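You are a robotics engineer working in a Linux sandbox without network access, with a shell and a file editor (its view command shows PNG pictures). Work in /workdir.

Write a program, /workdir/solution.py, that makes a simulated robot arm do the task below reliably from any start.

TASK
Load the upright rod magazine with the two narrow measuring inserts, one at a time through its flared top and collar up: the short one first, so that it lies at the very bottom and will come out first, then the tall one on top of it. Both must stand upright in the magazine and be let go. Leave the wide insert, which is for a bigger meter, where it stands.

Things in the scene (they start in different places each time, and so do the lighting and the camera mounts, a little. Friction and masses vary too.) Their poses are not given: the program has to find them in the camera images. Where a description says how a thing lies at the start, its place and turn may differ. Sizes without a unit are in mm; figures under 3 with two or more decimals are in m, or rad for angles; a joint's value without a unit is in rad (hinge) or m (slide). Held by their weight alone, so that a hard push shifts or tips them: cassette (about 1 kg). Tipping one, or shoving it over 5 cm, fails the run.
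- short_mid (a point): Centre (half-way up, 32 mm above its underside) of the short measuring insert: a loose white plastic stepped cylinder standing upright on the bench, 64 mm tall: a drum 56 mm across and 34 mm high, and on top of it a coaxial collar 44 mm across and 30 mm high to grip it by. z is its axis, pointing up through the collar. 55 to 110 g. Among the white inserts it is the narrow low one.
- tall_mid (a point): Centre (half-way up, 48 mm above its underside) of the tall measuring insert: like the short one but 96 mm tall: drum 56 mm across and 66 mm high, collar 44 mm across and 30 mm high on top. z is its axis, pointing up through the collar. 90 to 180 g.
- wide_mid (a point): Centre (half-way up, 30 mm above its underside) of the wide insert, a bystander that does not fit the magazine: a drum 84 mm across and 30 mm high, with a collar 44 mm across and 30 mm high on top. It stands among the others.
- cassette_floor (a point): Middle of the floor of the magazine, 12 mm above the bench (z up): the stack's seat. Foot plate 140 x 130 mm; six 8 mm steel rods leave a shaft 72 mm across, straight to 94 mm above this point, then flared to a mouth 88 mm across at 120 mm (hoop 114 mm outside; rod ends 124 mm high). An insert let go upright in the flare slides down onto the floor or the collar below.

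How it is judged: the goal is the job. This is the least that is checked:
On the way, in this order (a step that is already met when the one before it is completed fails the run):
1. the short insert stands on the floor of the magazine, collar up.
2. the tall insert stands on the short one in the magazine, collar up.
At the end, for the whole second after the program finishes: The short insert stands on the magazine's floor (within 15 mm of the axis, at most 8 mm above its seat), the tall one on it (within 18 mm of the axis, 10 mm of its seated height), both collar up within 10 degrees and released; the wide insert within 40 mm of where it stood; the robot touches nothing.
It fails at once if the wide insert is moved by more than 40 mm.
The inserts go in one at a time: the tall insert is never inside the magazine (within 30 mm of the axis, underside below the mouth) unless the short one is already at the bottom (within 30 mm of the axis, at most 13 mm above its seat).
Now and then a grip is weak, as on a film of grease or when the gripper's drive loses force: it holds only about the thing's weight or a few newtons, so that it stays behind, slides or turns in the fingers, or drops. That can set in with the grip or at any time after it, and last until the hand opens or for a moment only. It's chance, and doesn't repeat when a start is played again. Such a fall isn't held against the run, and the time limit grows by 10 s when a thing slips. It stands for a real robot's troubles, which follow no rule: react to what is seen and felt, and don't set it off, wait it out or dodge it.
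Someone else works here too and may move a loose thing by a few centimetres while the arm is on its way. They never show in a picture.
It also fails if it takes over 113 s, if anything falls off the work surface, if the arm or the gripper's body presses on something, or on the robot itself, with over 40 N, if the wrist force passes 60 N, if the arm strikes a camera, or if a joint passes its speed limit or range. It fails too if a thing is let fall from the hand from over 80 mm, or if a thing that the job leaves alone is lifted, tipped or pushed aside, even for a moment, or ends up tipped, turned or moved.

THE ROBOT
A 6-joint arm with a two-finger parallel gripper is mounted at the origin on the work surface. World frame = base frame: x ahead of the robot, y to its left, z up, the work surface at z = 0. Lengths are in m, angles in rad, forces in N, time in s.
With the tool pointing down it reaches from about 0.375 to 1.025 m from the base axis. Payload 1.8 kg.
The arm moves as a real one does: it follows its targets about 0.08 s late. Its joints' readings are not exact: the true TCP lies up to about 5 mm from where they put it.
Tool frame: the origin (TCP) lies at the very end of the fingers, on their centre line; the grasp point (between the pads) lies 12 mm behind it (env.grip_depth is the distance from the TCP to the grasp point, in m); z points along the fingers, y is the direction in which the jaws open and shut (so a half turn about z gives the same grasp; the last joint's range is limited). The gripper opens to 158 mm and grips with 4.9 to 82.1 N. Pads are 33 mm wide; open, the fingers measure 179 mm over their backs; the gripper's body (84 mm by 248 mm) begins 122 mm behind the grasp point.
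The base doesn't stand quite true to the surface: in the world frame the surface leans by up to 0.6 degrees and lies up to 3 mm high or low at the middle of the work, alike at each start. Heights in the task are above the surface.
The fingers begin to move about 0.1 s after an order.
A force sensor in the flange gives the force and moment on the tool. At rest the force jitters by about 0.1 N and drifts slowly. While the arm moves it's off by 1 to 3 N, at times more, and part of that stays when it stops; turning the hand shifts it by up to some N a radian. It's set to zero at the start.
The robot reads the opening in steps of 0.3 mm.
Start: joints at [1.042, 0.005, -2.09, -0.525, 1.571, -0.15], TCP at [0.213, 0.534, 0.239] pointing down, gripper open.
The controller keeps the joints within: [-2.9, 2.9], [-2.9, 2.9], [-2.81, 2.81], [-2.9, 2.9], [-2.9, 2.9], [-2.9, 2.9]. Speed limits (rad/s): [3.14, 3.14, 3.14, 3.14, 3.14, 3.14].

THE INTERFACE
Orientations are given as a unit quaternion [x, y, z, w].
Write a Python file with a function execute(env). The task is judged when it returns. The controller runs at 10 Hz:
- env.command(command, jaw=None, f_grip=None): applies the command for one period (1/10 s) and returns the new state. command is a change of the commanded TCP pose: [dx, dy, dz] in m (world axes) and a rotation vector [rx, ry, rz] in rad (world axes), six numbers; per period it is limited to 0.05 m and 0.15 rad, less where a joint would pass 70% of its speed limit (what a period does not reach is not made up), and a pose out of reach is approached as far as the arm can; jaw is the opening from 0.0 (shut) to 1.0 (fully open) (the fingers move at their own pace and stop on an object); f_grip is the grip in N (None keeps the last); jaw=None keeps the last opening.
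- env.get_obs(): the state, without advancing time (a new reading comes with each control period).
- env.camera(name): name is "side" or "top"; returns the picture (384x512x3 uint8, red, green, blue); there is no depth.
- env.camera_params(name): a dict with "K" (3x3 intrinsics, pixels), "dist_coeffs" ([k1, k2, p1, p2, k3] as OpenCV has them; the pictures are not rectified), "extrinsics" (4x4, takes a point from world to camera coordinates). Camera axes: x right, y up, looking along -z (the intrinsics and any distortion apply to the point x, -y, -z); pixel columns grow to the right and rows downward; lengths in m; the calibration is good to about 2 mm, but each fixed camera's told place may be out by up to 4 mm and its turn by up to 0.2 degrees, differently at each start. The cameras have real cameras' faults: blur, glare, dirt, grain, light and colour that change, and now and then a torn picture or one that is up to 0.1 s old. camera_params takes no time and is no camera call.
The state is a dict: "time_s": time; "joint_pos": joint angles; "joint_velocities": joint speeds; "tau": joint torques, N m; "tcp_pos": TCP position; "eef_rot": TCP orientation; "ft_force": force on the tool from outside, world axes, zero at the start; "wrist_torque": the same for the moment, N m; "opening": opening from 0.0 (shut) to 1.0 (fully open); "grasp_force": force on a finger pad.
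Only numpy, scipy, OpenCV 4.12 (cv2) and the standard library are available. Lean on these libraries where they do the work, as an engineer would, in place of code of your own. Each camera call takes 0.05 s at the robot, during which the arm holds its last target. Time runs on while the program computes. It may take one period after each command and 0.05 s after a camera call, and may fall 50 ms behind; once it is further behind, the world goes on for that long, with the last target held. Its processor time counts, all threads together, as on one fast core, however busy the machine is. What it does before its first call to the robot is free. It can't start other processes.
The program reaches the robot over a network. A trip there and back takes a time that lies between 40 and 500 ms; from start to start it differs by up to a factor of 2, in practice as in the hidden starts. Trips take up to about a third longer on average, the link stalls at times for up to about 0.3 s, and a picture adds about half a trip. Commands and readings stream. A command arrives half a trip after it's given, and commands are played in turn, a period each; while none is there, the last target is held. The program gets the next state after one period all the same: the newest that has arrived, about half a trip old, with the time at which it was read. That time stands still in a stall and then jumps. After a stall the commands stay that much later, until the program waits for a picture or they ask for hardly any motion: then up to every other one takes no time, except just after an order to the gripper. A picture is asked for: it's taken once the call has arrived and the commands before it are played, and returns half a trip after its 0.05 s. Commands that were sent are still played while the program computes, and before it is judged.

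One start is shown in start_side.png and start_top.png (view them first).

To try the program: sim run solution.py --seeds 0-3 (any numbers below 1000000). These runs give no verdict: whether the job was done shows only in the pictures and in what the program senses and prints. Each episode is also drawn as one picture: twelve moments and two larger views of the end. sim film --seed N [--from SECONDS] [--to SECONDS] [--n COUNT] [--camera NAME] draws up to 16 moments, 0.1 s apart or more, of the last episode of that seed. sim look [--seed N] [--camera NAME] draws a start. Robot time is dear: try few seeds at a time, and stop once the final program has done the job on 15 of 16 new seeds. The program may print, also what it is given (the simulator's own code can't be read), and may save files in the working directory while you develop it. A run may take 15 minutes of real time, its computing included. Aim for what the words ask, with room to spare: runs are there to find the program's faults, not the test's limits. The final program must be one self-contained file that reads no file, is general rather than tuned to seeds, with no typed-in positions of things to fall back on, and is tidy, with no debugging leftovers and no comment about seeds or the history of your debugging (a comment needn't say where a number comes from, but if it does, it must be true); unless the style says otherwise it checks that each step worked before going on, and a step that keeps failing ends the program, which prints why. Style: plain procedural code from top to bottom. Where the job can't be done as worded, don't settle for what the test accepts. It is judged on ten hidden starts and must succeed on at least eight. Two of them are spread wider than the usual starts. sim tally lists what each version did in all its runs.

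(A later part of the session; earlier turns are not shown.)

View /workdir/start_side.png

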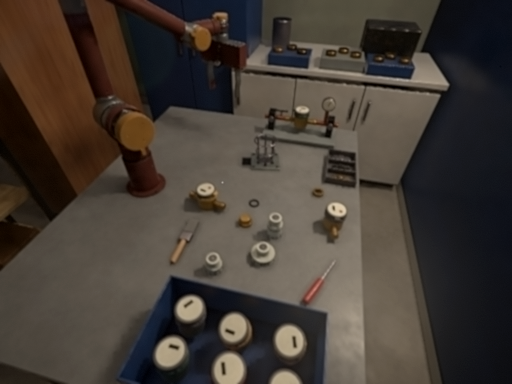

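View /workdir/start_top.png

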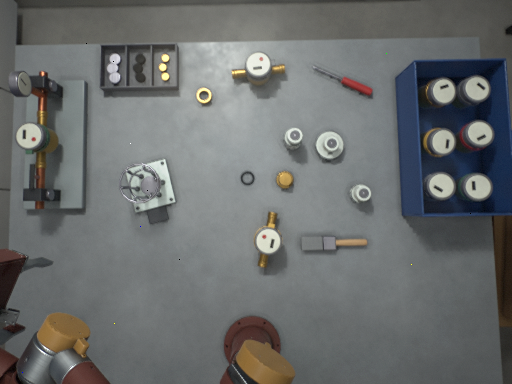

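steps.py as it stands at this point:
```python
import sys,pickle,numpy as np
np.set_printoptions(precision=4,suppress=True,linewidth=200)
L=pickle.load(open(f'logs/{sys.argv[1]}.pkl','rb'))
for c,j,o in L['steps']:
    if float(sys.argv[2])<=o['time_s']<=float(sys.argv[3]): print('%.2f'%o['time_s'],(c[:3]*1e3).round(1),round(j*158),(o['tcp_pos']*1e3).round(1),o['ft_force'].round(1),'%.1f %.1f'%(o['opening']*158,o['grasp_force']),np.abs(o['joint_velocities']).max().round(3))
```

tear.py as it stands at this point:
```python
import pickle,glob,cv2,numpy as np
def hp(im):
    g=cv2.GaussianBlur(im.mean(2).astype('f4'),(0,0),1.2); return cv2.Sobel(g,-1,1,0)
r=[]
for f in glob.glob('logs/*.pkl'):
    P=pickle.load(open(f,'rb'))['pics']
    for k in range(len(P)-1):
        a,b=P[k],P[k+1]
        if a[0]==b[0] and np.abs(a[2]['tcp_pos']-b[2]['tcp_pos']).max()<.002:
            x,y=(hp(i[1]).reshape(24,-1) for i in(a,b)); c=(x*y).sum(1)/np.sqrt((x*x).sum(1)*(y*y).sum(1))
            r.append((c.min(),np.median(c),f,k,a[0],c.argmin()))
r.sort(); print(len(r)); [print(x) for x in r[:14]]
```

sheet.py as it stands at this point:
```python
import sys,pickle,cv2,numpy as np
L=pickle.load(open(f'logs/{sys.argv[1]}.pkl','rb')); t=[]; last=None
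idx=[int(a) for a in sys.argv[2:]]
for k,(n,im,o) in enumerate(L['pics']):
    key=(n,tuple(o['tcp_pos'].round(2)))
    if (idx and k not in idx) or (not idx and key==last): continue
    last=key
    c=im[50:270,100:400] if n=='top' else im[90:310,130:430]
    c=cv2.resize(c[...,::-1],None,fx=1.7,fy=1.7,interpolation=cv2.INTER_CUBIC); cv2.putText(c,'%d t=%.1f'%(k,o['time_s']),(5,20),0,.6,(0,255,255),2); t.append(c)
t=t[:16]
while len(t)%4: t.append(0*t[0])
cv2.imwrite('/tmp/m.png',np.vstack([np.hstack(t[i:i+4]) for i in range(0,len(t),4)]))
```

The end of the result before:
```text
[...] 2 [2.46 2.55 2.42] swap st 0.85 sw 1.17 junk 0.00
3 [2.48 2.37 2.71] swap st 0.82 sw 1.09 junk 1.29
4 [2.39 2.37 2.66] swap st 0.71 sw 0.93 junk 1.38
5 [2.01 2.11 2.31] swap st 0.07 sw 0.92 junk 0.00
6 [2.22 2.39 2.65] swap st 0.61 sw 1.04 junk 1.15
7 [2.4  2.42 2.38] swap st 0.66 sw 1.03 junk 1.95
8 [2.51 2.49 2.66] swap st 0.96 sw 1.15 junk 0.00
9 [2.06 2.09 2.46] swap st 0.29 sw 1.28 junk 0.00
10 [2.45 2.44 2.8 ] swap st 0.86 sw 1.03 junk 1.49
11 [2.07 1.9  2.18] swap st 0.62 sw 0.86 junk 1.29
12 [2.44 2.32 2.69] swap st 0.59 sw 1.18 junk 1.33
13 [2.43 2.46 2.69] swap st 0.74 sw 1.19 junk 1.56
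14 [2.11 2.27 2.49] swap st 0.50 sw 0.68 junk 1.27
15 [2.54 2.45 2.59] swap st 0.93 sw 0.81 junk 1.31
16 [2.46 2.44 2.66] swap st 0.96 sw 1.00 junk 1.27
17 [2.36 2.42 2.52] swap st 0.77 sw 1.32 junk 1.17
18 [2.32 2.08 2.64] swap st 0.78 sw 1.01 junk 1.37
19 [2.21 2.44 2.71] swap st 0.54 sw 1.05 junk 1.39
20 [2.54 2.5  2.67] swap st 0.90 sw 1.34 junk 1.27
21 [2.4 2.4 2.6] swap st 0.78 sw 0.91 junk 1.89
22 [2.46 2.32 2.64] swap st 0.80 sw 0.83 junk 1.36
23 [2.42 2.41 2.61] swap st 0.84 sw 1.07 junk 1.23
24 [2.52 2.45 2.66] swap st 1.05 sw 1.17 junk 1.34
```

```bash
cd /workdir; cat solution.py | sed -n '1,55p;235,420p'
```

```bash
cd /workdir; cat solution.py | sed -n '420,800p'
```

```text
"""Load the rod magazine with the short measuring insert, then the tall one.

The things are found by matching the edges of drawn shape models to both cameras' pictures.
Each insert is looked at again from just above it, taken by its collar, lined up with the
magazine in the side picture, lowered and let go; a new survey then checks that it is in place.
An insert that slips is taken again, and stood up first if it has toppled.
"""
import itertools

import cv2
import numpy as np
from scipy.ndimage import map_coordinates
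from scipy.spatial.transform import Rotation

cv2.setNumThreads(1)

# ---------------------------------------------------------------- dimensions (m, rad, N, s)
UP = np.array([0.0, 0.0, 1.0])
DRUM_RADIUS = {"short": 0.028, "tall": 0.028, "wide": 0.042}
HEIGHT = {"short": 0.064, "tall": 0.096, "wide": 0.060}
COLLAR_RADIUS, COLLAR_HEIGHT = 0.022, 0.030
DISC_RADIUS = 0.0135                    # grey disc on a collar's top face
FLOOR, ROD_TOP = 0.012, 0.136           # magazine, above the bench
SEAT = {"short": FLOOR, "tall": FLOOR + HEIGHT["short"]}
DIAL_RADIUS, DIAL_HEIGHT = 0.037, 0.08   # water meters standing about
JAW_SPAN, PAD_WIDTH, FINGER_THICKNESS = 0.158, 0.033, 0.0105

# The part of the bench that is searched (x, y).
SEARCH_LOW, SEARCH_HIGH = np.array([0.08, -0.56]), np.array([0.92, 0.50])
SEARCH_REACH = 160                      # pixels from the middle of that area in the top picture
ROOM_STEP = 0.004                       # cell of the obstacle map
ZOOM = 2                                # edge maps are this much finer than the pictures
COLOURED = 0.09                         # tint of brass or paint; white and grey things have less
CLEARLY_SEEN = 0.33                     # edge score above which a fit's position is trusted

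GRIP_FORCE, FIRM_GRIP_FORCE = 16.0, 45.0
GRIP_OVERLAP = 0.020                    # fingertips this far below the top of the collar
FINGER_GAP = 0.017                      # on each side of a thing that is about to be gripped
HOVER_HEIGHT = 0.116                    # the fingertips clear every insert from here
CARRY_HEIGHT = ROD_TOP + 0.024          # underside of a carried insert
TRAVEL_HEIGHT = 0.24
# Height of the underside above its seat when let go. The short insert is let go with the
# fingertips in the flare, as the straight shaft leaves them hardly any room to open. The tall
# one is let go where shut fingers could not press on it, had it slipped out on the way down.
RELEASE_GAP = {"short": 0.054, "tall": 0.017}
SET_DOWN_GAP = 0.004
# Tool yaw relative to the arm's bearing: just under a half turn, inside the last joint's range.
TWIST_RANGE = np.radians([-157.0, 22.0])
INNER_REACH = 0.375
BUMP_FORCE = 12.0
ATTEMPTS = 5


# ---------------------------------------------------------------- geometry
def heading(angle):


def edge_scores(view, model, reach):
    """Agreement of the model's edges with the picture's (0 by chance, about 1 at best), for
    every shift of up to `reach` pixels."""
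    labels, corner = draw(view, model)
    template = sum(edge_tensor(cv2.GaussianBlur(coverage(labels == k), (0, 0), 0.6 * ZOOM))[0]
                   for k in range(labels.max() + 1))
    scores = cv2.matchTemplate(window(view, corner, template.shape, reach), template, cv2.TM_CCORR)
    return scores / np.linalg.norm(template, axis=2).sum()


def match(view, model, reach):
    return best_shift(edge_scores(view, model, reach))


def track(before, after, model, reach):
    """Find the patch that shows the model in one picture again in a later one."""
    labels, corner = draw(before, model)
    mask = cv2.dilate(coverage(labels > 0), np.ones((2 * ZOOM + 1, 2 * ZOOM + 1)))
    template = window(before, corner, mask.shape) * mask[..., None]
    scores = cv2.matchTemplate(window(after, corner, mask.shape, reach), template, cv2.TM_CCORR)
    return best_shift(scores / (template ** 2).sum())


def plan_view(view, image, z, step):
    """The search area as it looks on the plane at height z; columns are x and rows are y."""
    plane = np.array([[step, 0, SEARCH_LOW[0]], [0, step, SEARCH_LOW[1]], [0, 0, z], [0, 0, 1]])
    size = tuple(int(n) for n in np.round((SEARCH_HIGH - SEARCH_LOW) / step) + 1)
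    return cv2.warpPerspective(image, view["matrix"] @ plane, size, borderMode=cv2.BORDER_REPLICATE,
                               flags=cv2.INTER_CUBIC | cv2.WARP_INVERSE_MAP)


def find_collars(top, count=16):
    """(correlation, pixel) of the spots that look most like a grey disc in a white ring."""
    step, z = 0.002, 0.075
    radius = np.hypot(*np.mgrid[-15:16, -15:16]).astype(np.float32) * step
    weight = np.clip((0.0195 - radius) / step + 0.5, 0, 1)
    weight /= weight.sum()
    pattern = cv2.GaussianBlur(np.float32(radius > DISC_RADIUS) + 0.6 * np.float32(radius < 0.003),
                               (0, 0), 1.4)
    pattern -= (pattern * weight).sum()
    pattern *= weight / np.sqrt((pattern ** 2 * weight).sum())
    plan = plan_view(top, top["grey"] - top["grey"].mean(), z, step)
    variance = cv2.filter2D(plan ** 2, -1, weight) - cv2.filter2D(plan, -1, weight) ** 2
    scores = cv2.filter2D(plan, -1, pattern) / np.sqrt(np.maximum(variance, 0) + 4)
    tint = cv2.blur(plan_view(top, top["tint"], z, step), (15, 15))
    scores[tint > COLOURED] = 0
    rows, columns = np.nonzero((scores > 0.4) & (scores == cv2.dilate(scores, np.ones((11, 11)))))
    peaks = sorted(zip(scores[rows, columns], columns, rows), reverse=True)[:count]
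    return [(score, project(top, at_height(SEARCH_LOW + step * np.array([c, r]), z)))
            for score, c, r in peaks]


# ---------------------------------------------------------------- finding the things
def fuse(side, by_top, by_side, side_score):
    """Blend the two cameras' positions; the side camera is poor along its line of sight."""
    along = heading(bearing(by_top - side["position"]))
    difference = (by_side - by_top) * (side_score > CLEARLY_SEEN)
    return by_top + 0.5 * difference - 0.25 * (difference @ along) * along


def ranked(fits):
    return sorted(fits, key=lambda fit: -fit[0])


def find_magazine(top, side, near=None):
    """Search the whole area, or only around an earlier sighting."""
    if near is None:
        middle = at_height((SEARCH_LOW + SEARCH_HIGH) / 2, 0.0)
        trials = [(middle, yaw, SEARCH_REACH) for yaw in np.radians(np.arange(-90, 90, 10))]
    else:
        trials = [(near["by_top"], near["yaw"] + turn, 25)
                  for turn in np.radians(np.arange(-30, 31, 10))]

    def fit(base, yaw, reach, plate_only=False):
        score, shift = match(top, magazine_model(base, yaw, plate_only), reach)
        return score, base + world_shift(top, base, shift), yaw

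    # The plate alone resembles other rectangles and its own quarter turns; the rods decide.
    plates = ranked(fit(*trial, plate_only=True) for trial in trials)[:6]
    _, base, yaw = ranked(fit(base, yaw + turn, 5) for _, base, yaw in plates
                          for turn in np.radians([0, 90, 180, 270]))[0]
    score, base, yaw = ranked(fit(base, yaw + turn, 2) for turn in np.radians(np.arange(-8, 9, 2)))[0]
    if score < 0.3:
        return None
    side_score, shift = match(side, magazine_model(base, yaw), 4)
    by_side = base + world_shift(side, base + 0.05 * UP, shift)
    return {"base": fuse(side, base, by_side, side_score), "yaw": yaw,
            "by_top": base, "by_side": by_side, "side_score": side_score}


def side_search(scene, by_top):
    """Where the side camera should see a thing, given how the cameras differ on the magazine,
    and how many pixels around that to search."""
    magazine = scene["magazine"]
    if magazine["side_score"] < CLEARLY_SEEN:
        return by_top, 3
    return by_top + magazine["by_side"] - magazine["by_top"], 2


def fit_upright(scene, earlier, kind, collar):
    """Score the reading of a collar spot as an insert of this kind, on the bench or loaded."""
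    top, side, shaft = scene["top"], scene["side"], scene["magazine"]["by_top"]
    correlation, pixel = collar
    loaded = kind in SEAT and apart(back_project(top, pixel, SEAT[kind] + HEIGHT[kind]), shaft) < 0.018
    z = SEAT[kind] if loaded else 0.0
    base = at_height(back_project(top, pixel, z + HEIGHT[kind]), z)
    if not loaded and apart(base, shaft) < 0.06:
        return None
    middle = base + 0.6 * HEIGHT[kind] * UP
    top_model = insert_model(top, kind, base)
    top_score, shift = match(top, top_model, 1)
    if top_score < 0.25:
        return None
    by_top = base + world_shift(top, middle, shift)
    expected, reach = side_search(scene, by_top)
    side_model = insert_model(side, kind, expected)
    side_score, shift = match(side, side_model, reach)
    by_side = expected + world_shift(side, middle, shift)
    shape_score = top_score + side_score
    if earlier:
        # An insert is either where it was, or at a spot that did not look like one before.
        before = earlier["inserts"].get(kind)
        stayed = before and apart(before["by_top"], base) < 0.01
        if not stayed and (match(earlier["top"], top_model, 1)[0]
                           + match(earlier["side"], side_model, reach)[0]) > 0.85 * shape_score:
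            return None
    if loaded:
        shape_score += 0.2              # makes up for what the rods hide
    return {"score": correlation + shape_score, "shape_score": shape_score, "loaded": loaded,
            "base": fuse(side, by_top, by_side, side_score), "axis": UP,
            "by_top": by_top, "by_side": by_side, "view": side}


def find_inserts(scene, earlier):
    """The best joint reading of the collar spots; inserts not seen upright are left out."""
    collars = find_collars(scene["top"])
    options = []
    for kind in HEIGHT:
        fits = [fit_upright(scene, earlier, kind, collar) for collar in collars]
        options.append([fit for fit in fits if fit and fit["score"] > 1.5] + [None])

    def total(choice):
        fits = [fit for fit in choice if fit]
        if any(apart(a["base"], b["base"]) < 0.045 for a, b in itertools.combinations(fits, 2)):
            return -np.inf
        return sum(fit["score"] - 1.4 for fit in fits)

    choice = max(itertools.product(*options), key=total)
    return {kind: fit for kind, fit in zip(HEIGHT, choice) if fit}


def find_toppled(scene, kind):
    """The best fit of an insert lying on its side, among the things that are new since the start."""
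    top, side = scene["top"], scene["side"]
    news = {**top, "edges": top["edges"] - scene["first_top"]["edges"]}

    def fit(view, middle, angle, reach):
        base = middle - HEIGHT[kind] / 2 * heading(angle)
        score, shift = match(view, insert_model(view, kind, base, heading(angle)), reach)
        return score, middle + world_shift(view, middle, shift), angle

    def fit_both(middle, angle, reach):
        top_score, by_top, _ = fit(top, middle, angle, reach)
        expected, side_reach = side_search(scene, by_top)
        side_score, by_side, _ = fit(side, expected, angle, side_reach)
        return top_score + side_score, by_top, angle, fuse(side, by_top, by_side, side_score)

    middle = at_height((SEARCH_LOW + SEARCH_HIGH) / 2, DRUM_RADIUS[kind])
    rough = ranked(fit(news, middle, angle, SEARCH_REACH)
                   for angle in np.radians(np.arange(0, 360, 20)))[:4]
    _, middle, angle, _ = ranked(fit_both(middle, angle + turn, 6) for _, middle, angle in rough
                                 for turn in np.radians([-10, 0, 10, 170, 180, 190]))[0]
    score, by_top, angle, middle = ranked(fit_both(middle, angle + turn, 2)
                                          for turn in np.radians(np.arange(-8, 9, 2)))[0]
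    return {"shape_score": score, "loaded": False, "axis": heading(angle), "by_top": by_top,
            "base": middle - HEIGHT[kind] / 2 * heading(angle)}


def find_dials(scene):
    """Places of the water meters' round dials, which are obstacles but have no tint."""
    top, middle = scene["top"], at_height((SEARCH_LOW + SEARCH_HIGH) / 2, DIAL_HEIGHT)
    scores = edge_scores(top, [("face", circle(middle, DIAL_RADIUS))], SEARCH_REACH)
    peaks = np.argwhere((scores > 0.72) & (scores == cv2.dilate(scores, np.ones((15, 15)))))
    spots = [middle + world_shift(top, middle, peak[::-1] / ZOOM - SEARCH_REACH) for peak in peaks]
```

```text
    spots = [middle + world_shift(top, middle, peak[::-1] / ZOOM - SEARCH_REACH) for peak in peaks]
    return [spot for spot in spots
            if all(apart(spot, fit["by_top"]) > 0.05 for fit in scene["inserts"].values())]


def look(robot, name):
    return make_view(robot["cameras"][name], [robot["env"].camera(name)])


def look_closely(robot, name):
    """Two frames, and a third to outvote a torn one."""
    frames = [robot["env"].camera(name) for _ in range(2)]
    if not frames_agree(*frames):
        frames.append(robot["env"].camera(name))
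    return make_view(robot["cameras"][name], frames)


def survey(robot, earlier=None, handled=None):
    """Find everything, with the arm out of the way. The handled insert may have toppled.

    None if the magazine is not found.
    """
    scene = {name: look_closely(robot, name) for name in ("top", "side")}
    scene["magazine"] = find_magazine(scene["top"], scene["side"], earlier and earlier["magazine"])
    if scene["magazine"] is None:
        return None
    scene["first_top"] = earlier["first_top"] if earlier else scene["top"]
    scene["inserts"] = find_inserts(scene, earlier)
    scene["dials"] = earlier["dials"] if earlier else find_dials(scene)
    if earlier and handled:
        upright = scene["inserts"].get(handled, {"score": 0.0, "shape_score": 0.0})
        if upright["score"] < 1.9:
            toppled = find_toppled(scene, handled)
            if (toppled["shape_score"] > max(upright["shape_score"], 0.9)
                    and apart(toppled["by_top"], scene["magazine"]["by_top"]) > 0.06):
                scene["inserts"][handled] = toppled
    return scene


def survey_for(robot, kind, earlier=None):
    """A survey that shows the magazine and this insert; the first must show all three inserts."""
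    for _ in range(3):
        scene = survey(robot, earlier, kind)
        if scene and all(k in scene["inserts"] for k in ([kind] if earlier else HEIGHT)):
            return scene
    if scene is None:
        raise RuntimeError("the magazine cannot be seen")
    raise RuntimeError(f"the {kind} insert is seen neither standing nor lying" if earlier
                       else "the three inserts cannot all be seen")


# ---------------------------------------------------------------- moving the arm
def step(robot, command=np.zeros(6)):
    robot["state"] = robot["env"].command(command, jaw=robot["opening"] / JAW_SPAN,
                                          f_grip=robot["force"])
    return robot["state"]


def move(robot, position, rotation=None, speed=0.3, stop_if=None):
    """Move smoothly, swinging around the base. False if it ended early because of stop_if(robot)."""
    start, rotation = robot["position"], robot["rotation"] if rotation is None else rotation
    ends = np.array([[np.hypot(*p[:2]), bearing(p), p[2]] for p in (start, position)])
    change = ends[1] - ends[0]
    # The hand turns relative to the arm, which keeps the last joint within its range.
    twist = turn_about_z(-ends[0, 1]) * robot["rotation"]
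    turn = (turn_about_z(-ends[1, 1]) * rotation * twist.inv()).as_rotvec()
    length = np.linalg.norm(change * [1, ends[:, 0].max(), 1])
    duration = max(length / speed, np.sqrt(length / 0.25), np.linalg.norm(turn) / 1.1,
                   np.linalg.norm(turn + change[1] * UP) / 0.85, 0.1)
    count = int(np.ceil(duration * 10))
    for share in 0.5 - 0.5 * np.cos(np.pi * np.arange(1, count + 1) / count):
        radius, angle, z = ends[0] + share * change
        target = at_height(radius * heading(angle), z)
        target_rotation = turn_about_z(angle) * Rotation.from_rotvec(share * turn) * twist
        step(robot, np.r_[target - robot["position"],
                          (target_rotation * robot["rotation"].inv()).as_rotvec()])
        robot["position"], robot["rotation"] = target, target_rotation
        if stop_if and stop_if(robot):
            return False
    return True


def lower(robot, position, speed, holding=False):
    """Move in gently and come to rest. False at a bump, or when a held thing is lost."""
    force = robot["state"]["ft_force"]

    def upset(robot):
        bumped = np.linalg.norm(robot["state"]["ft_force"] - force) > BUMP_FORCE
        return bumped or (holding and grip_lost(robot))

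    return move(robot, position, speed=speed, stop_if=upset) and settle(robot, stop_if=upset)


def settle(robot, stop_if=None):
    """Wait until the arm has arrived. If it rests elsewhere, carry on from where it is."""
    began = robot["state"]["time_s"]
    for _ in range(40):
        state = step(robot)
        if stop_if and stop_if(robot):
            return False
        if np.abs(state["joint_velocities"]).max() < 0.03:
            if np.linalg.norm(state["tcp_pos"] - robot["position"]) < 0.002:
                break
            if state["time_s"] > began + 1.2:
                robot["position"] = np.array(state["tcp_pos"])
                robot["rotation"] = Rotation.from_quat(state["eef_rot"])
                break
    return True


def opening(robot):
    return robot["state"]["opening"] * JAW_SPAN


def open_jaws(robot, width):
    robot["opening"] = width
    for _ in range(25):
        step(robot)
        if opening(robot) > width - 0.0015:
            return
    raise RuntimeError("the gripper does not open")


def close_jaws(robot, width, force):
    """Grip; True if the fingers came to rest on something of the expected width."""
    robot["opening"], robot["force"], robot["held_width"] = 0.0, force, width
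    touching = 0
    for _ in range(25):
        touching = touching + 1 if step(robot)["grasp_force"] > 0.5 * force else 0
        if touching >= 2 or grip_lost(robot):
            break
    return abs(opening(robot) - width) < 0.005


def grip_lost(robot):
    return opening(robot) < robot["held_width"] - 0.006


def grip_failing(robot):
    return grip_lost(robot) or robot["state"]["grasp_force"] < 0.6 * robot["force"]


def travel(robot, point, rotation, speed=0.3, stop_if=None):
    """Go up and over everything on the bench to above the point."""
    if robot["position"][2] < TRAVEL_HEIGHT - 0.01:
        move(robot, at_height(robot["position"], TRAVEL_HEIGHT), speed=0.25)
    return move(robot, at_height(point, TRAVEL_HEIGHT), rotation, speed, stop_if)


def park(robot):
    travel(robot, robot["park"], pointing_down(bearing(robot["park"]) - np.pi / 2))
    settle(robot)


# ---------------------------------------------------------------- planning grasps
def usable_yaw(point, yaw):
    """The yaw, or its half turn, that lies in TWIST_RANGE at this point."""
    lowest = bearing(point) + TWIST_RANGE[0]
    return lowest + (yaw - lowest) % np.pi


def facing_camera(scene, point):
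    """The yaw at which the side camera looks between the fingers, as far as the wrist allows."""
    twist = bearing(scene["side"]["position"] - point) - bearing(point)
    return bearing(point) + np.clip(twist, *TWIST_RANGE)


def room_map(scene, ignore):
    """Horizontal distance to the nearest obstacle, on a grid over the search area."""
    top = scene["top"]
    free = np.uint8(plan_view(top, top["tint"], 0.04, ROOM_STEP) < COLOURED)
    things = [(fit["base"], DRUM_RADIUS[k]) for k, fit in scene["inserts"].items() if k != ignore]
    things += [(scene["magazine"]["base"], 0.06)] + [(c, DIAL_RADIUS) for c in scene["dials"]]
    for centre, radius in things:
        cell = np.round((centre[:2] - SEARCH_LOW) / ROOM_STEP)
        cv2.circle(free, (int(cell[0]), int(cell[1])), round(radius / ROOM_STEP), 0, -1)
    return ROOM_STEP * cv2.distanceTransform(free, cv2.DIST_L2, 5)


def room_at(room, points):
    cells = (points[:, :2] - SEARCH_LOW) / ROOM_STEP
    return map_coordinates(room.T, cells.T, order=1, mode="nearest")


def finger_room(room, point, yaw, width):
    """The least distance from the fingertips, open so wide, to an obstacle."""
    backs = width / 2 + FINGER_THICKNESS
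    corners = box((-PAD_WIDTH / 2, 0.0, PAD_WIDTH / 2), (-backs, backs), (0.0,))
    return room_at(room, pointing_down(yaw).apply(corners) + point).min()


def collar_yaw(scene, kind, base):
    """The yaw nearest to facing the camera that keeps the open fingers clear of the rest."""
    room, facing = room_map(scene, kind), facing_camera(scene, base)
    width = 2 * (COLLAR_RADIUS + FINGER_GAP)
    return max(bearing(base) + np.linspace(*TWIST_RANGE, 31),
               key=lambda yaw: min(finger_room(room, base, yaw, width), 0.03)
               - 0.004 * abs(yaw - facing))


def toppled_grasp(room, kind, insert):
    """(point, yaw, width) of the roomiest grasp from above: across the drum or end to end."""
    base, axis = insert["base"], insert["axis"]
    grasps = [(base + along * axis, bearing(axis), 2 * DRUM_RADIUS[kind])
              for along in np.arange(HEIGHT[kind] - COLLAR_HEIGHT - 0.014, 0.01, -0.01)]
    grasps.append((base + HEIGHT[kind] / 2 * axis, bearing(axis) + np.pi / 2, HEIGHT[kind]))
    clearances = [min(finger_room(room, point, yaw, width + 2 * FINGER_GAP), 0.015)
                  for point, yaw, width in grasps]
    point, yaw, width = grasps[int(np.argmax(clearances))]
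    if max(clearances) == 0 or np.hypot(*point[:2]) < INNER_REACH:
        raise RuntimeError(f"the {kind} insert lies where the fingers cannot reach it")
    return point, usable_yaw(point, yaw), width


def clear_spot(room):
    """The place on an arc around the base with most room to swing the tilted hand."""
    spots = np.array([0.5 * heading(angle) for angle in np.radians(np.arange(-74, 31, 2))])
    clearances = room_at(room, spots)
    if clearances.max() < 0.17:
        raise RuntimeError("there is no room to stand the insert up")
    return spots[clearances.argmax()]


# ---------------------------------------------------------------- the steps of the job
# A step returns None when it has worked, or else says what went wrong.
def displacement(robot, before, model, centre):
    """How far a thing has moved since an earlier side picture (None if it is not found), and
    the new picture. A move or a loss counts only when another picture confirms it."""
    shifts = []
    for _ in range(3):
        view = look(robot, "side")
        score, shift = track(before, view, model, 16)
        if score > 0.25 and np.linalg.norm(shift) < 0.7:
            return np.zeros(3), view
        if score > 0.5 and any(np.linalg.norm(shift - other) < 0.7 for other in shifts):
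            return world_shift(view, centre, shift), view
        shifts.append(shift)
    return None, view


def hover_over(robot, scene, base):
    """Bring the open fingers just above an insert, where the side camera can still see it."""
    robot["opening"] = 2 * (COLLAR_RADIUS + FINGER_GAP)
    facing = pointing_down(facing_camera(scene, base))
    if apart(robot["position"], base) > 0.06:
        travel(robot, base, facing)
    move(robot, at_height(base, HOVER_HEIGHT), facing, speed=0.2)
    settle(robot)


def pick(robot, scene, kind):
    """Take an upright insert by its collar and lift it; a failing grip is taken afresh."""
    insert = scene["inserts"][kind]
    base, view, hang = insert["base"], insert["view"], HEIGHT[kind] - GRIP_OVERLAP
    for _ in range(3):
        hover_over(robot, scene, base)
        shift, _ = displacement(robot, view, insert_model(view, kind, insert["by_side"]),
                                insert["by_side"] + 0.6 * HEIGHT[kind] * UP)
        if shift is None:
            return "it is no longer where it was"
        base = insert["base"] + shift
        move(robot, at_height(base, HOVER_HEIGHT), pointing_down(collar_yaw(scene, kind, base)))
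        if not lower(robot, at_height(base, hang), 0.07):
            return "the fingers bumped into something"
        if close_jaws(robot, 2 * COLLAR_RADIUS, GRIP_FORCE) and move(
                robot, at_height(base, CARRY_HEIGHT + hang), speed=0.12, stop_if=grip_failing):
            return None
        print(f"The grip on the {kind} insert does not hold; taking it again.")
        settle(robot)
        # Put it back, but keep the fingertips above the collar, in case it drops out first.
        if not grip_lost(robot) and robot["position"][2] > HEIGHT[kind]:
            lower(robot, at_height(base, HEIGHT[kind]), 0.07, holding=True)
        open_jaws(robot, 2 * (COLLAR_RADIUS + FINGER_GAP))
        move(robot, at_height(robot["position"], max(robot["position"][2], HOVER_HEIGHT)), speed=0.1)
    return "the grip keeps failing"


def held_offset(robot, view, kind, magazine, hover):
    """How far the held insert is beside the magazine's axis, and how much lower than planned.

    The side camera sees both the insert and the magazine, so its errors and the arm's drop out.
    """
    hang = HEIGHT[kind] - GRIP_OVERLAP
    tcp = at_height(magazine["by_side"], hover[2]) + robot["position"] - hover
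    fits = [(*match(view, held_model(view, kind, tcp - (hang + slip) * UP, tcp, robot["rotation"]), 3),
             slip) for slip in (-0.006, 0.0, 0.006, 0.012, 0.018)]
    score, shift, slip = max(fits, key=lambda fit: fit[0])
    base = tcp - (hang + slip) * UP
    sideways = heading(bearing(base - view["position"]) + np.pi / 2)
    nudged = base + 0.01 * np.array([sideways, -UP])
    pixels_per_metre = (project(view, nudged) - project(view, base)) / 0.01
    across, down = np.linalg.solve(pixels_per_metre.T, shift)
    if score < 0.25 or magazine["side_score"] < CLEARLY_SEEN:
        return np.zeros(3), 0.0
    return np.clip(across, -0.012, 0.012) * sideways, np.clip(slip + down, 0.0, GRIP_OVERLAP)


def load(robot, scene, kind):
    """Put the held insert into the magazine and let it go."""
    hang = HEIGHT[kind] - GRIP_OVERLAP
    for _ in range(3):
        magazine = scene["magazine"]
        # The fingers have most room when their backs face two opposite rods.
        facing = facing_camera(scene, magazine["base"])
        yaw = facing + (magazine["yaw"] - facing + np.pi / 6) % (np.pi / 3) - np.pi / 6
        hover = at_height(magazine["base"], CARRY_HEIGHT + hang)
        if not (move(robot, hover, pointing_down(yaw), speed=0.25, stop_if=grip_lost)
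                and settle(robot, stop_if=grip_lost)):
            return "it slipped out of the fingers"
        shift, view = displacement(robot, scene["side"],
                                   magazine_model(magazine["by_side"], magazine["yaw"]),
                                   magazine["by_side"] + 0.05 * UP)
        if shift is not None and not shift.any():
            across, sag = held_offset(robot, view, kind, magazine, hover)
            gap = max(RELEASE_GAP[kind], SET_DOWN_GAP + sag)
            target = at_height(hover - across, SEAT[kind] + gap + hang)
            move(robot, at_height(target, hover[2]), speed=0.03)
            if grip_lost(robot):
                return "it slipped out of the fingers"
            if lower(robot, target, 0.05):
                open_jaws(robot, 2 * COLLAR_RADIUS + 0.005)
                clear = max(SEAT[kind] + HEIGHT[kind], ROD_TOP) + 0.015
                move(robot, at_height(target, clear), speed=0.05)
                return None
        print("The magazine is not where it was expected; looking again.")
        park(robot)
        scene.update(survey(robot, scene) or {})
    raise RuntimeError(f"the {kind} insert does not go into the magazine")


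def lay_in_the_clear(robot, scene, kind):
    """Carry a toppled insert to a clear spot and lay it there, square to the arm."""
    insert, room = scene["inserts"][kind], room_map(scene, kind)
    point, yaw, width = toppled_grasp(room, kind, insert)
    spot, tip_height = clear_spot(room), DRUM_RADIUS[kind] - 0.012
    end_to_end = width == HEIGHT[kind]
    final_yaw = bearing(spot) - (0.0 if end_to_end else np.pi / 2)
    robot["opening"] = width + 2 * FINGER_GAP
    travel(robot, point, pointing_down(yaw))
    move(robot, at_height(point, HOVER_HEIGHT), speed=0.2)
    settle(robot)
    if not lower(robot, at_height(point, tip_height), 0.07):
        return "the fingers bumped into something"
    if not close_jaws(robot, width, FIRM_GRIP_FORCE):
        open_jaws(robot, width + 2 * FINGER_GAP)
        return "the fingers did not close on it"
    if not (travel(robot, spot, pointing_down(final_yaw), stop_if=grip_lost)
            and move(robot, at_height(spot, 0.07), speed=0.2, stop_if=grip_lost)):
        return "it slipped out of the fingers"
    lower(robot, at_height(spot, tip_height + SET_DOWN_GAP), 0.06, holding=True)
    if grip_lost(robot):
        return "it slipped out of the fingers"
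    open_jaws(robot, width + 2 * FINGER_GAP)
    turn = turn_about_z(final_yaw - yaw)
    insert["base"] = at_height(spot, DRUM_RADIUS[kind]) + turn.apply(insert["base"] - point)
    insert["axis"] = turn.apply(insert["axis"])
    if end_to_end:
        move(robot, at_height(spot, 0.08), speed=0.1)
        move(robot, robot["position"], pointing_down(bearing(spot) - np.pi / 2))
    return None


def stand_up(robot, scene, kind):
    """Grip the lying insert with the hand leaning 45 degrees over the collar, then swing the
    hand through a quarter turn, so that the collar points up."""
    insert, width = scene["inserts"][kind], 2 * DRUM_RADIUS[kind]
    along = 0.375 * HEIGHT[kind]
    point, level = insert["base"] + along * insert["axis"], robot["rotation"]
    swing = Rotation.from_rotvec(np.pi / 4 * np.cross(insert["axis"], UP))
    before, after = swing.inv() * level, swing * level
    reach_before, reach_after = (0.005 * r.apply(UP) for r in (before, after))
    robot["opening"] = width + 2 * FINGER_GAP
    move(robot, point + reach_before + 0.015 * UP, before, speed=0.08)
    if not lower(robot, point + reach_before, 0.04):
        return "the fingers bumped into something"
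    if not close_jaws(robot, width, FIRM_GRIP_FORCE):
        open_jaws(robot, width + 2 * FINGER_GAP)
        return "the fingers did not close on it"
    move(robot, at_height(point, along + 0.035), speed=0.08)
    move(robot, robot["position"], after)
    if grip_lost(robot):
```

```bash
cd /workdir; python3 - <<'E'
s=open('solution.py').read()
def rep(a,b):
    global s
    assert s.count(a)==1,a
    s=s.replace(a,b)
rep('began + 1.2','began + 1.6')
rep('''    """The best fit of an insert lying on its side, among the things that are new since the start."""''','''    """An insert lying on its side, among the things that are new since the start, or None."""''')
rep('''    return {"shape_score": score, "loaded": False, "axis"''','''    others = [scene["magazine"]] + [other for k, other in scene["inserts"].items() if k != kind]
    if (score < 0.9 or fit(news, by_top, angle, 1)[0] < 0.45
            or any(apart(by_top, other["by_top"]) < 0.05 for other in others)):
        return None
    return {"shape_score": score, "loaded": False, "axis"''')
rep('''            if (toppled["shape_score"] > max(upright["shape_score"], 0.9)
                    and apart(toppled["by_top"], scene["magazine"]["by_top"]) > 0.06):
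''','''            if toppled and toppled["shape_score"] > upright["shape_score"]:
''')
rep('0.037, 0.08   #','0.037, 0.08  #')
rep('''    start, rotation = robot["position"], robot["rotation"] if rotation is None else rotation
    ends = np.array([[np.hypot(*p[:2]), bearing(p), p[2]] for p in (start, position)])
''','''    if rotation is None:
        rotation = robot["rotation"]
    ends = np.array([[np.hypot(*p[:2]), bearing(p), p[2]] for p in (robot["position"], position)])
''')
open('solution.py','w').write(s)
E
cat > replay.py <<'E'
import sys,glob,pickle,types,numpy as np
import solution as S
for f in sorted(glob.glob('logs/*.pkl')):
    L=pickle.load(open(f,'rb')); P=L['P']; pics=L['pics']; cur={}
    env=types.SimpleNamespace(camera_params=lambda n:P[n],camera=lambda n:cur[n].pop(0) if len(cur[n])>1 else cur[n][0])
    r={'env':env,'cameras':{n:S.read_camera(env,n) for n in P}}; sc=None; out=[]; kind='short'
    for k in range(len(pics)-2):
        if pics[k][0]=='top' and pics[k+1][0]=='side':
            cur.update(top=[pics[k-1][1],pics[k][1]],side=[p[1] for p in pics[k+1:k+3]])
            first=sc is None; sc=S.survey(r,sc,kind); i=sc['inserts'].get(kind)
            t=None if first else S.find_toppled(sc,kind)
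            out.append('%s:%s%s'%(kind,'none' if not i else 'lying' if i['axis'][2]<.5 else ('in' if i['loaded'] else 'up')+'%.2f'%i['score'],' T%.2f'%t['shape_score'] if t else ''))
            if i and i['loaded']: kind='tall'
    print(f,out)
E
python3 replay.py
cat > inj_tail.py <<'E'

_execute0 = execute
_tg = toppled_grasp
def toppled_grasp(room, kind, insert):
    p = insert["base"] + HEIGHT[kind] / 2 * insert["axis"]; y = bearing(insert["axis"]) + np.pi / 2
    if finger_room(room, p, y, HEIGHT[kind] + 2 * FINGER_GAP) < 0.008: return _tg(room, kind, insert)
    print('END TO END'); return p, usable_yaw(p, y), HEIGHT[kind]
def execute(env):
    import types
    st = {'n': 0, 'grips': 0, 'was': False, 'done': set(), 'o': None, 'weak': False}
    def command(c, jaw=None, f_grip=None):
        o = st['o']
        if o is not None:
            if jaw == 0 and not st['was']: st['grips'] += 1
            st['was'] = jaw == 0
            if jaw != 0: st['weak'] = False
            mode = PLAN.get(st['grips']) if jaw == 0 and st['grips'] not in st['done'] else None
            z = o['tcp_pos'][2]
            if mode and {'weak': c[2] > .005, 'lift': c[2] > .012, 'carry': z > .19 and c[1] > .03, 'down': c[2] < -.005 and z > .19}[mode]:
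                st['done'].add(st['grips']); print('INJECT', mode, o['time_s'])
                if mode == 'weak': st['weak'] = True
                else: st['n'] = 3
        if st['n']: st['n'] -= 1; jaw = 0.33
        if st['weak']: f_grip = 5.0
        st['o'] = env.command(c, jaw=jaw, f_grip=f_grip); return st['o']
    _execute0(types.SimpleNamespace(command=command, camera=env.camera, get_obs=env.get_obs, camera_params=env.camera_params, grip_depth=env.grip_depth))
E
r(){ (cat solution.py; echo "PLAN=$2"; cat inj_tail.py rec_tail.py) > dev2.py; sim run dev2.py --seeds $1; }
r 24 "{1:'weak',3:'lift',4:'down'}"; r 19 "{2:'carry'}";  r 17 "{1:'down',2:'weak'}"
```

```text
logs/4924794.pkl ['short:up2.43', 'short:up2.50', 'short:in2.11', 'tall:in2.27']
logs/4977071.pkl ['short:up2.50', 'short:in2.07', 'tall:in2.13']
logs/5067972.pkl ['short:up2.01', 'short:in1.98', 'tall:in1.96']
logs/5125827.pkl ['short:up2.43', 'short:in1.97', 'tall:lying T1.57', 'tall:in1.96']
logs/5128463.pkl ['short:up2.39', 'short:lying T1.66']
logs/5132046.pkl ['short:up2.51', 'short:up2.29 T0.94']
logs/5157870.pkl ['short:up2.25', 'short:lying T1.51', 'short:in1.93', 'tall:in2.08']
logs/5161444.pkl ['short:up2.53', 'short:in1.92', 'tall:in2.27']
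logs/5164596.pkl ['short:up2.42', 'short:lying T1.77', 'short:in1.92', 'tall:in2.30']
logs/5192614.pkl ['short:up2.46', 'short:up2.45', 'short:in2.03', 'tall:in2.08']
logs/5204107.pkl ['short:up2.26', 'short:in2.00', 'tall:in2.05']
logs/5210649.pkl ['short:up2.41', 'short:in2.11', 'tall:in1.96']
logs/5234978.pkl ['short:up2.12', 'short:in1.71', 'tall:in1.77']
seed 24: ran (72.21 s, 2.38 s of it while the program computed)
  peaks (forces smoothed over 0.04 s; joint_speed as a share of its limit): {'wrist_N': 10.69, 'joint_speed': 0.33}; upsets: ['short was moved 35 mm at 6.2 s']
  printed:
    INJECT weak 13.2583
    The grip on the short insert does not hold; taking it again.
    The short insert is in the magazine.
    INJECT lift 45.475
    The grip on the tall insert does not hold; taking it again.
    INJECT down 59.3833
    The tall insert is in the magazine.
    LOG 5155803
seed 24 drawn, picture: /workdir/pics/film_45_24.png
1 run
seed 19: ran (87.97 s, 3.1 s of it while the program computed)
  peaks (forces smoothed over 0.04 s; joint_speed as a share of its limit): {'wrist_N': 7.9, 'joint_speed': 0.41}
  printed:
    The short insert is in the magazine.
    INJECT carry 35.9917
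    Trouble with the tall insert: it slipped out of the fingers.
    The tall insert has toppled; standing it up.
    END TO END
    The tall insert is in the magazine.
    LOG 5241161
seed 19 drawn, picture: /workdir/pics/film_46_19.png
1 run
seed 17: ran (79.81 s, 1.77 s of it while the program computed)
  peaks (forces smoothed over 0.04 s; joint_speed as a share of its limit): {'wrist_N': 10.02, 'joint_speed': 0.4}
  printed:
    The grip on the short insert does not hold; taking it again.
    INJECT weak 24.5
    The grip on the short insert does not hold; taking it again.
    The short insert is in the magazine.
    The tall insert is in the magazine.
    LOG 5028318
seed 17 drawn, picture: /workdir/pics/film_47_17.png
1 run
```

```bash
cd /workdir; python3 steps.py 5028318 11 17.5; sim tally | tail -4; cat > ends.py <<'E'
import sys,cv2,numpy as np
t=[]
for f in sys.argv[1:]:
    im=cv2.imread(f); a=im[675+60:675+290,110:430]; b=im[675+110:675+340,600+200:600+450]
    c=cv2.resize(np.hstack([a,b]),None,fx=1.6,fy=1.6,interpolation=cv2.INTER_CUBIC); cv2.putText(c,f.split('_')[-1][:-4],(5,25),0,.9,(0,255,255),2); t.append(c)
if len(t)%2: t.append(0*t[0])
cv2.imwrite('/tmp/m.png',np.vstack([np.hstack(t[i:i+2]) for i in range(0,len(t),2)]))
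E
python3 ends.py pics/film_45_24.png pics/film_46_19.png pics/film_47_17.png
```

View /tmp/m.png

```text
11.00 [-0.  -0.1 -0.1] 78 [ 496.2 -239.6  120.5] [ 2.6 -4.3 -0.1] 78.0 0.0 0.001
11.02 [-0.1 -0.2 -0.3] 78 [ 496.2 -239.6  120.5] [ 2.5 -4.1  0.1] 78.0 0.0 0.003
11.12 [-0.2 -0.2 -0.5] 78 [ 496.3 -239.6  120.5] [ 2.5 -4.2  0.1] 78.0 0.0 0.004
11.22 [-0.2 -0.3 -0.6] 78 [ 496.2 -239.6  120.5] [ 2.7 -4.2  0.4] 78.0 0.0 0.002
11.40 [-0.2 -0.3 -0.7] 78 [ 496.2 -239.6  120.5] [ 2.1 -4.4  0.1] 78.0 0.0 0.002
11.50 [-0.2 -0.3 -0.7] 78 [ 496.2 -239.7  120.5] [ 2.  -3.5  0.5] 78.0 0.0 0.145
11.60 [-0.2 -0.3 -0.6] 78 [ 496.  -240.1  120.5] [ 1.9 -4.  -0. ] 78.0 0.0 0.457
11.64 [-0.2 -0.2 -0.5] 78 [ 496.  -240.1  120.3] [ 1.6 -5.4  0.2] 78.0 0.0 0.55
11.66 [-0.1 -0.2 -0.3] 78 [ 495.9 -240.2  120.2] [ 1.8 -5.7  0.6] 78.0 0.0 0.635
11.76 [-0.  -0.1 -0.1] 78 [ 495.5 -240.5  119.5] [ 2.3 -3.5  0.2] 78.0 0.0 0.582
11.96 [ 0.   0.  -1.5] 78 [ 495.  -241.   118.9] [ 2.4 -3.   0.8] 78.0 0.0 1.096
12.06 [ 0.   0.  -4.3] 78 [ 494.4 -241.5  117.9] [ 2.2 -5.1  1. ] 78.0 0.0 0.704
12.20 [ 0.   0.  -6.7] 78 [ 494.1 -241.7  117.2] [ 2.3 -5.4 -0.8] 78.0 0.0 1.136
12.28 [ 0.   0.  -8.6] 78 [ 493.7 -242.   116.5] [ 2.1 -3.3 -1.1] 78.0 0.0 1.103
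12.28 [ 0.   0.  -9.8] 78 [ 493.7 -242.   116.5] [ 2.1 -3.3 -1.1] 78.0 0.0 1.103
12.37 [  0.    0.  -10.2] 78 [ 493.5 -242.2  116. ] [ 1.3 -5.2 -0.4] 78.0 0.0 0.917
12.47 [ 0.   0.  -9.8] 78 [ 493.3 -242.4  115.5] [ 1.4 -4.4  0.6] 78.0 0.0 0.617
12.70 [ 0.   0.  -8.6] 78 [ 493.6 -242.2  114.2] [ 0.5 -4.5  0.6] 78.0 0.0 0.071
12.79 [ 0.   0.  -6.7] 78 [ 495.2 -243.   112.3] [ 1.2 -4.9  1.9] 78.0 0.0 0.155
12.89 [ 0.   0.  -4.3] 78 [ 495.1 -242.7  106. ] [ 1.3 -4.5  0.9] 78.0 0.0 0.208
13.01 [ 0.   0.  -1.5] 78 [ 494.5 -242.3   95.7] [ 1.4 -4.8  0.8] 78.0 0.0 0.286
13.11 [0. 0. 0.] 78 [ 494.5 -242.2   85.9] [ 1.4 -5.   0.8] 78.0 0.0 0.309
13.18 [0. 0. 0.] 78 [ 494.5 -242.1   78.1] [ 1.  -4.4  0.9] 78.0 0.0 0.315
13.28 [0. 0. 0.] 78 [ 494.4 -242.1   67.9] [ 0.9 -4.7  0.7] 78.0 0.0 0.3
13.38 [0. 0. 0.] 78 [ 494.2 -242.1   59.4] [ 0.2 -5.  -1.4] 78.0 0.0 0.269
13.47 [0. 0. 0.] 78 [ 494.2 -242.    51.9] [ 0.4 -4.9  0.4] 78.0 0.0 0.211
13.56 [0. 0. 0.] 78 [ 494.2 -242.    47.3] [ 0.7 -4.9  0.1] 78.0 0.0 0.141
13.66 [0. 0. 0.] 78 [ 494.2 -242.    44.2] [ 0.8 -4.6 -0.2] 78.0 0.0 0.055
13.79 [0. 0. 0.] 78 [ 494.7 -242.2   44. ] [ 0.2 -5.   0.1] 78.0 0.0 0.007
13.89 [0. 0. 0.] 0 [ 494.7 -242.2   44. ] [ 0.6 -4.9 -0.4] 78.0 0.0 0.008
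13.97 [0. 0. 0.] 0 [ 494.8 -242.2   44. ] [ 0.8 -4.8 -0.2] 78.0 0.0 0.003
14.07 [0. 0. 0.] 0 [ 494.8 -242.2   44. ] [ 0.7 -5.2 -0.3] 78.0 0.0 0.002
14.18 [0. 0. 0.] 0 [ 494.8 -242.3   44. ] [ 0.7 -5.   0.1] 78.0 0.0 0.003
14.31 [0. 0. 0.] 0 [ 494.6 -242.1   43.9] [ 0.8 -4.6 -0.1] 78.0 0.0 0.01
14.39 [0. 0. 0.] 0 [ 494.3 -241.9   43.7] [ 0.8 -4.7 -0.1] 78.0 0.0 0.002
14.44 [0. 0. 0.] 0 [ 494.4 -241.9   43.7] [ 0.9 -4.8  0. ] 78.0 0.0 0.002
14.54 [0. 0. 0.] 0 [ 494.3 -241.9   43.7] [ 0.8 -5.  -0.1] 67.9 0.0 0.002
14.64 [0. 0. 0.] 0 [ 494.5 -242.    43.8] [ 1.5 -5.1 -0.3] 43.7 16.0 0.042
14.74 [0. 0. 0.] 0 [ 494.4 -242.    43.8] [ 1.3 -4.6  0.3] 43.7 16.0 0.004
14.79 [0. 0. 2.] 0 [ 494.4 -242.    43.8] [ 1.  -4.3  0.3] 43.7 16.0 0.004
14.90 [0.  0.  5.9] 0 [ 494.4 -242.    43.8] [ 1.  -4.6  0.1] 44.0 3.0 0.001
15.00 [0. 0. 0.] 0 [ 494.4 -242.    43.8] [ 1.4 -4.6  0.1] 44.0 2.6 0.002
15.22 [0. 0. 0.] 0 [ 494.4 -242.    43.8] [ 1.4 -4.5  0.1] 44.0 2.6 0.002
15.28 [0. 0. 0.] 0 [ 494.4 -242.    43.8] [ 1.  -4.9  0.2] 44.0 2.6 0.001
15.38 [0. 0. 0.] 0 [ 494.4 -242.    43.8] [ 1.3 -4.3  0. ] 44.0 2.6 0.001
15.46 [0. 0. 0.] 0 [ 494.4 -242.    43.8] [ 1.2 -4.6  0.4] 44.0 2.6 0.001
15.56 [0. 0. 0.] 0 [ 493.7 -241.6   44.2] [ 1.3 -5.  -1.9] 44.0 2.6 0.157
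15.66 [0. 0. 0.] 0 [ 493.2 -240.9   49.1] [ 0.5 -4.3  0.3] 44.0 2.6 0.11
15.82 [0. 0. 0.] 0 [ 492.8 -240.7   50.2] [ 1.6 -4.5 -0.2] 44.0 2.6 0.012
15.92 [0. 0. 0.] 0 [ 492.7 -240.8   50.2] [ 0.6 -4.9  0.4] 44.0 2.6 0.008
16.02 [0. 0. 0.] 0 [ 493.1 -241.1   50.5] [ 0.4 -4.7 -0.2] 44.0 2.6 0.012
16.09 [0. 0. 0.] 0 [ 493.7 -241.4   50.9] [ 1.  -4.8 -0.6] 44.0 2.6 0.01
16.19 [0. 0. 0.] 78 [ 494.1 -241.8   51.5] [ 0.7 -4.4 -0.1] 44.0 2.6 0.006
16.29 [0. 0. 0.] 78 [ 494.3 -241.9   51.7] [ 0.6 -4.7 -0.2] 44.0 2.6 0.003
16.42 [0. 0. 0.] 78 [ 494.5 -242.    51.8] [ 0.5 -4.6 -0.1] 44.0 2.6 0.002
16.52 [0. 0. 0.] 78 [ 494.5 -242.    51.8] [ 0.9 -4.5 -0.2] 44.0 2.6 0.002
16.62 [0. 0. 0.] 78 [ 494.5 -242.1   51.9] [ 0.9 -4.5  0.1] 44.0 2.6 0.001
16.72 [0. 0. 0.] 78 [ 494.6 -242.1   51.9] [ 0.7 -4.5 -0.1] 44.0 2.6 0.001
16.82 [0. 0. 0.] 78 [ 494.7 -242.2   52. ] [ 0.6 -4.5  0.4] 54.1 0.0 0.003
16.92 [0. 0. 0.] 78 [ 494.7 -242.2   52. ] [ 1.  -4.7  0.3] 74.0 0.0 0.002
16.93 [0. 0. 0.] 78 [ 494.7 -242.2   52. ] [ 0.9 -4.7  0. ] 75.3 0.0 0.002
17.02 [0. 0. 0.] 78 [ 494.6 -242.1   51.9] [ 0.9 -4.8  0. ] 77.7 0.0 0.007
17.12 [0.  0.  3.2] 78 [ 494.4 -242.    51.8] [ 0.9 -4.5 -0.2] 78.0 0.0 0.001
17.32 [0.  0.  8.9] 78 [ 494.5 -242.    51.8] [ 0.4 -5.  -0.3] 78.0 0.0 0.002
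17.38 [ 0.   0.  12.8] 78 [ 494.5 -242.    51.8] [ 0.7 -4.7 -0.2] 78.0 0.0 0.002
17.48 [ 0.   0.  14.3] 78 [ 494.4 -242.    51.8] [ 0.7 -4.6 -0.1] 78.0 0.0 0.002
version 8, dev2.py: 1 runs, on seeds 24; peak wrist force 11 N, highest fall 45 mm, largest shift of a thing to be left alone 0 mm
version 9, dev2.py: 1 runs, on seeds 19; peak wrist force 8 N, highest fall 119 mm, largest shift of a thing to be left alone 0 mm
version 10, dev2.py: 1 runs, on seeds 17; peak wrist force 10 N, highest fall 33 mm, largest shift of a thing to be left alone 0 mm
The program as it stands hasn't run.
```

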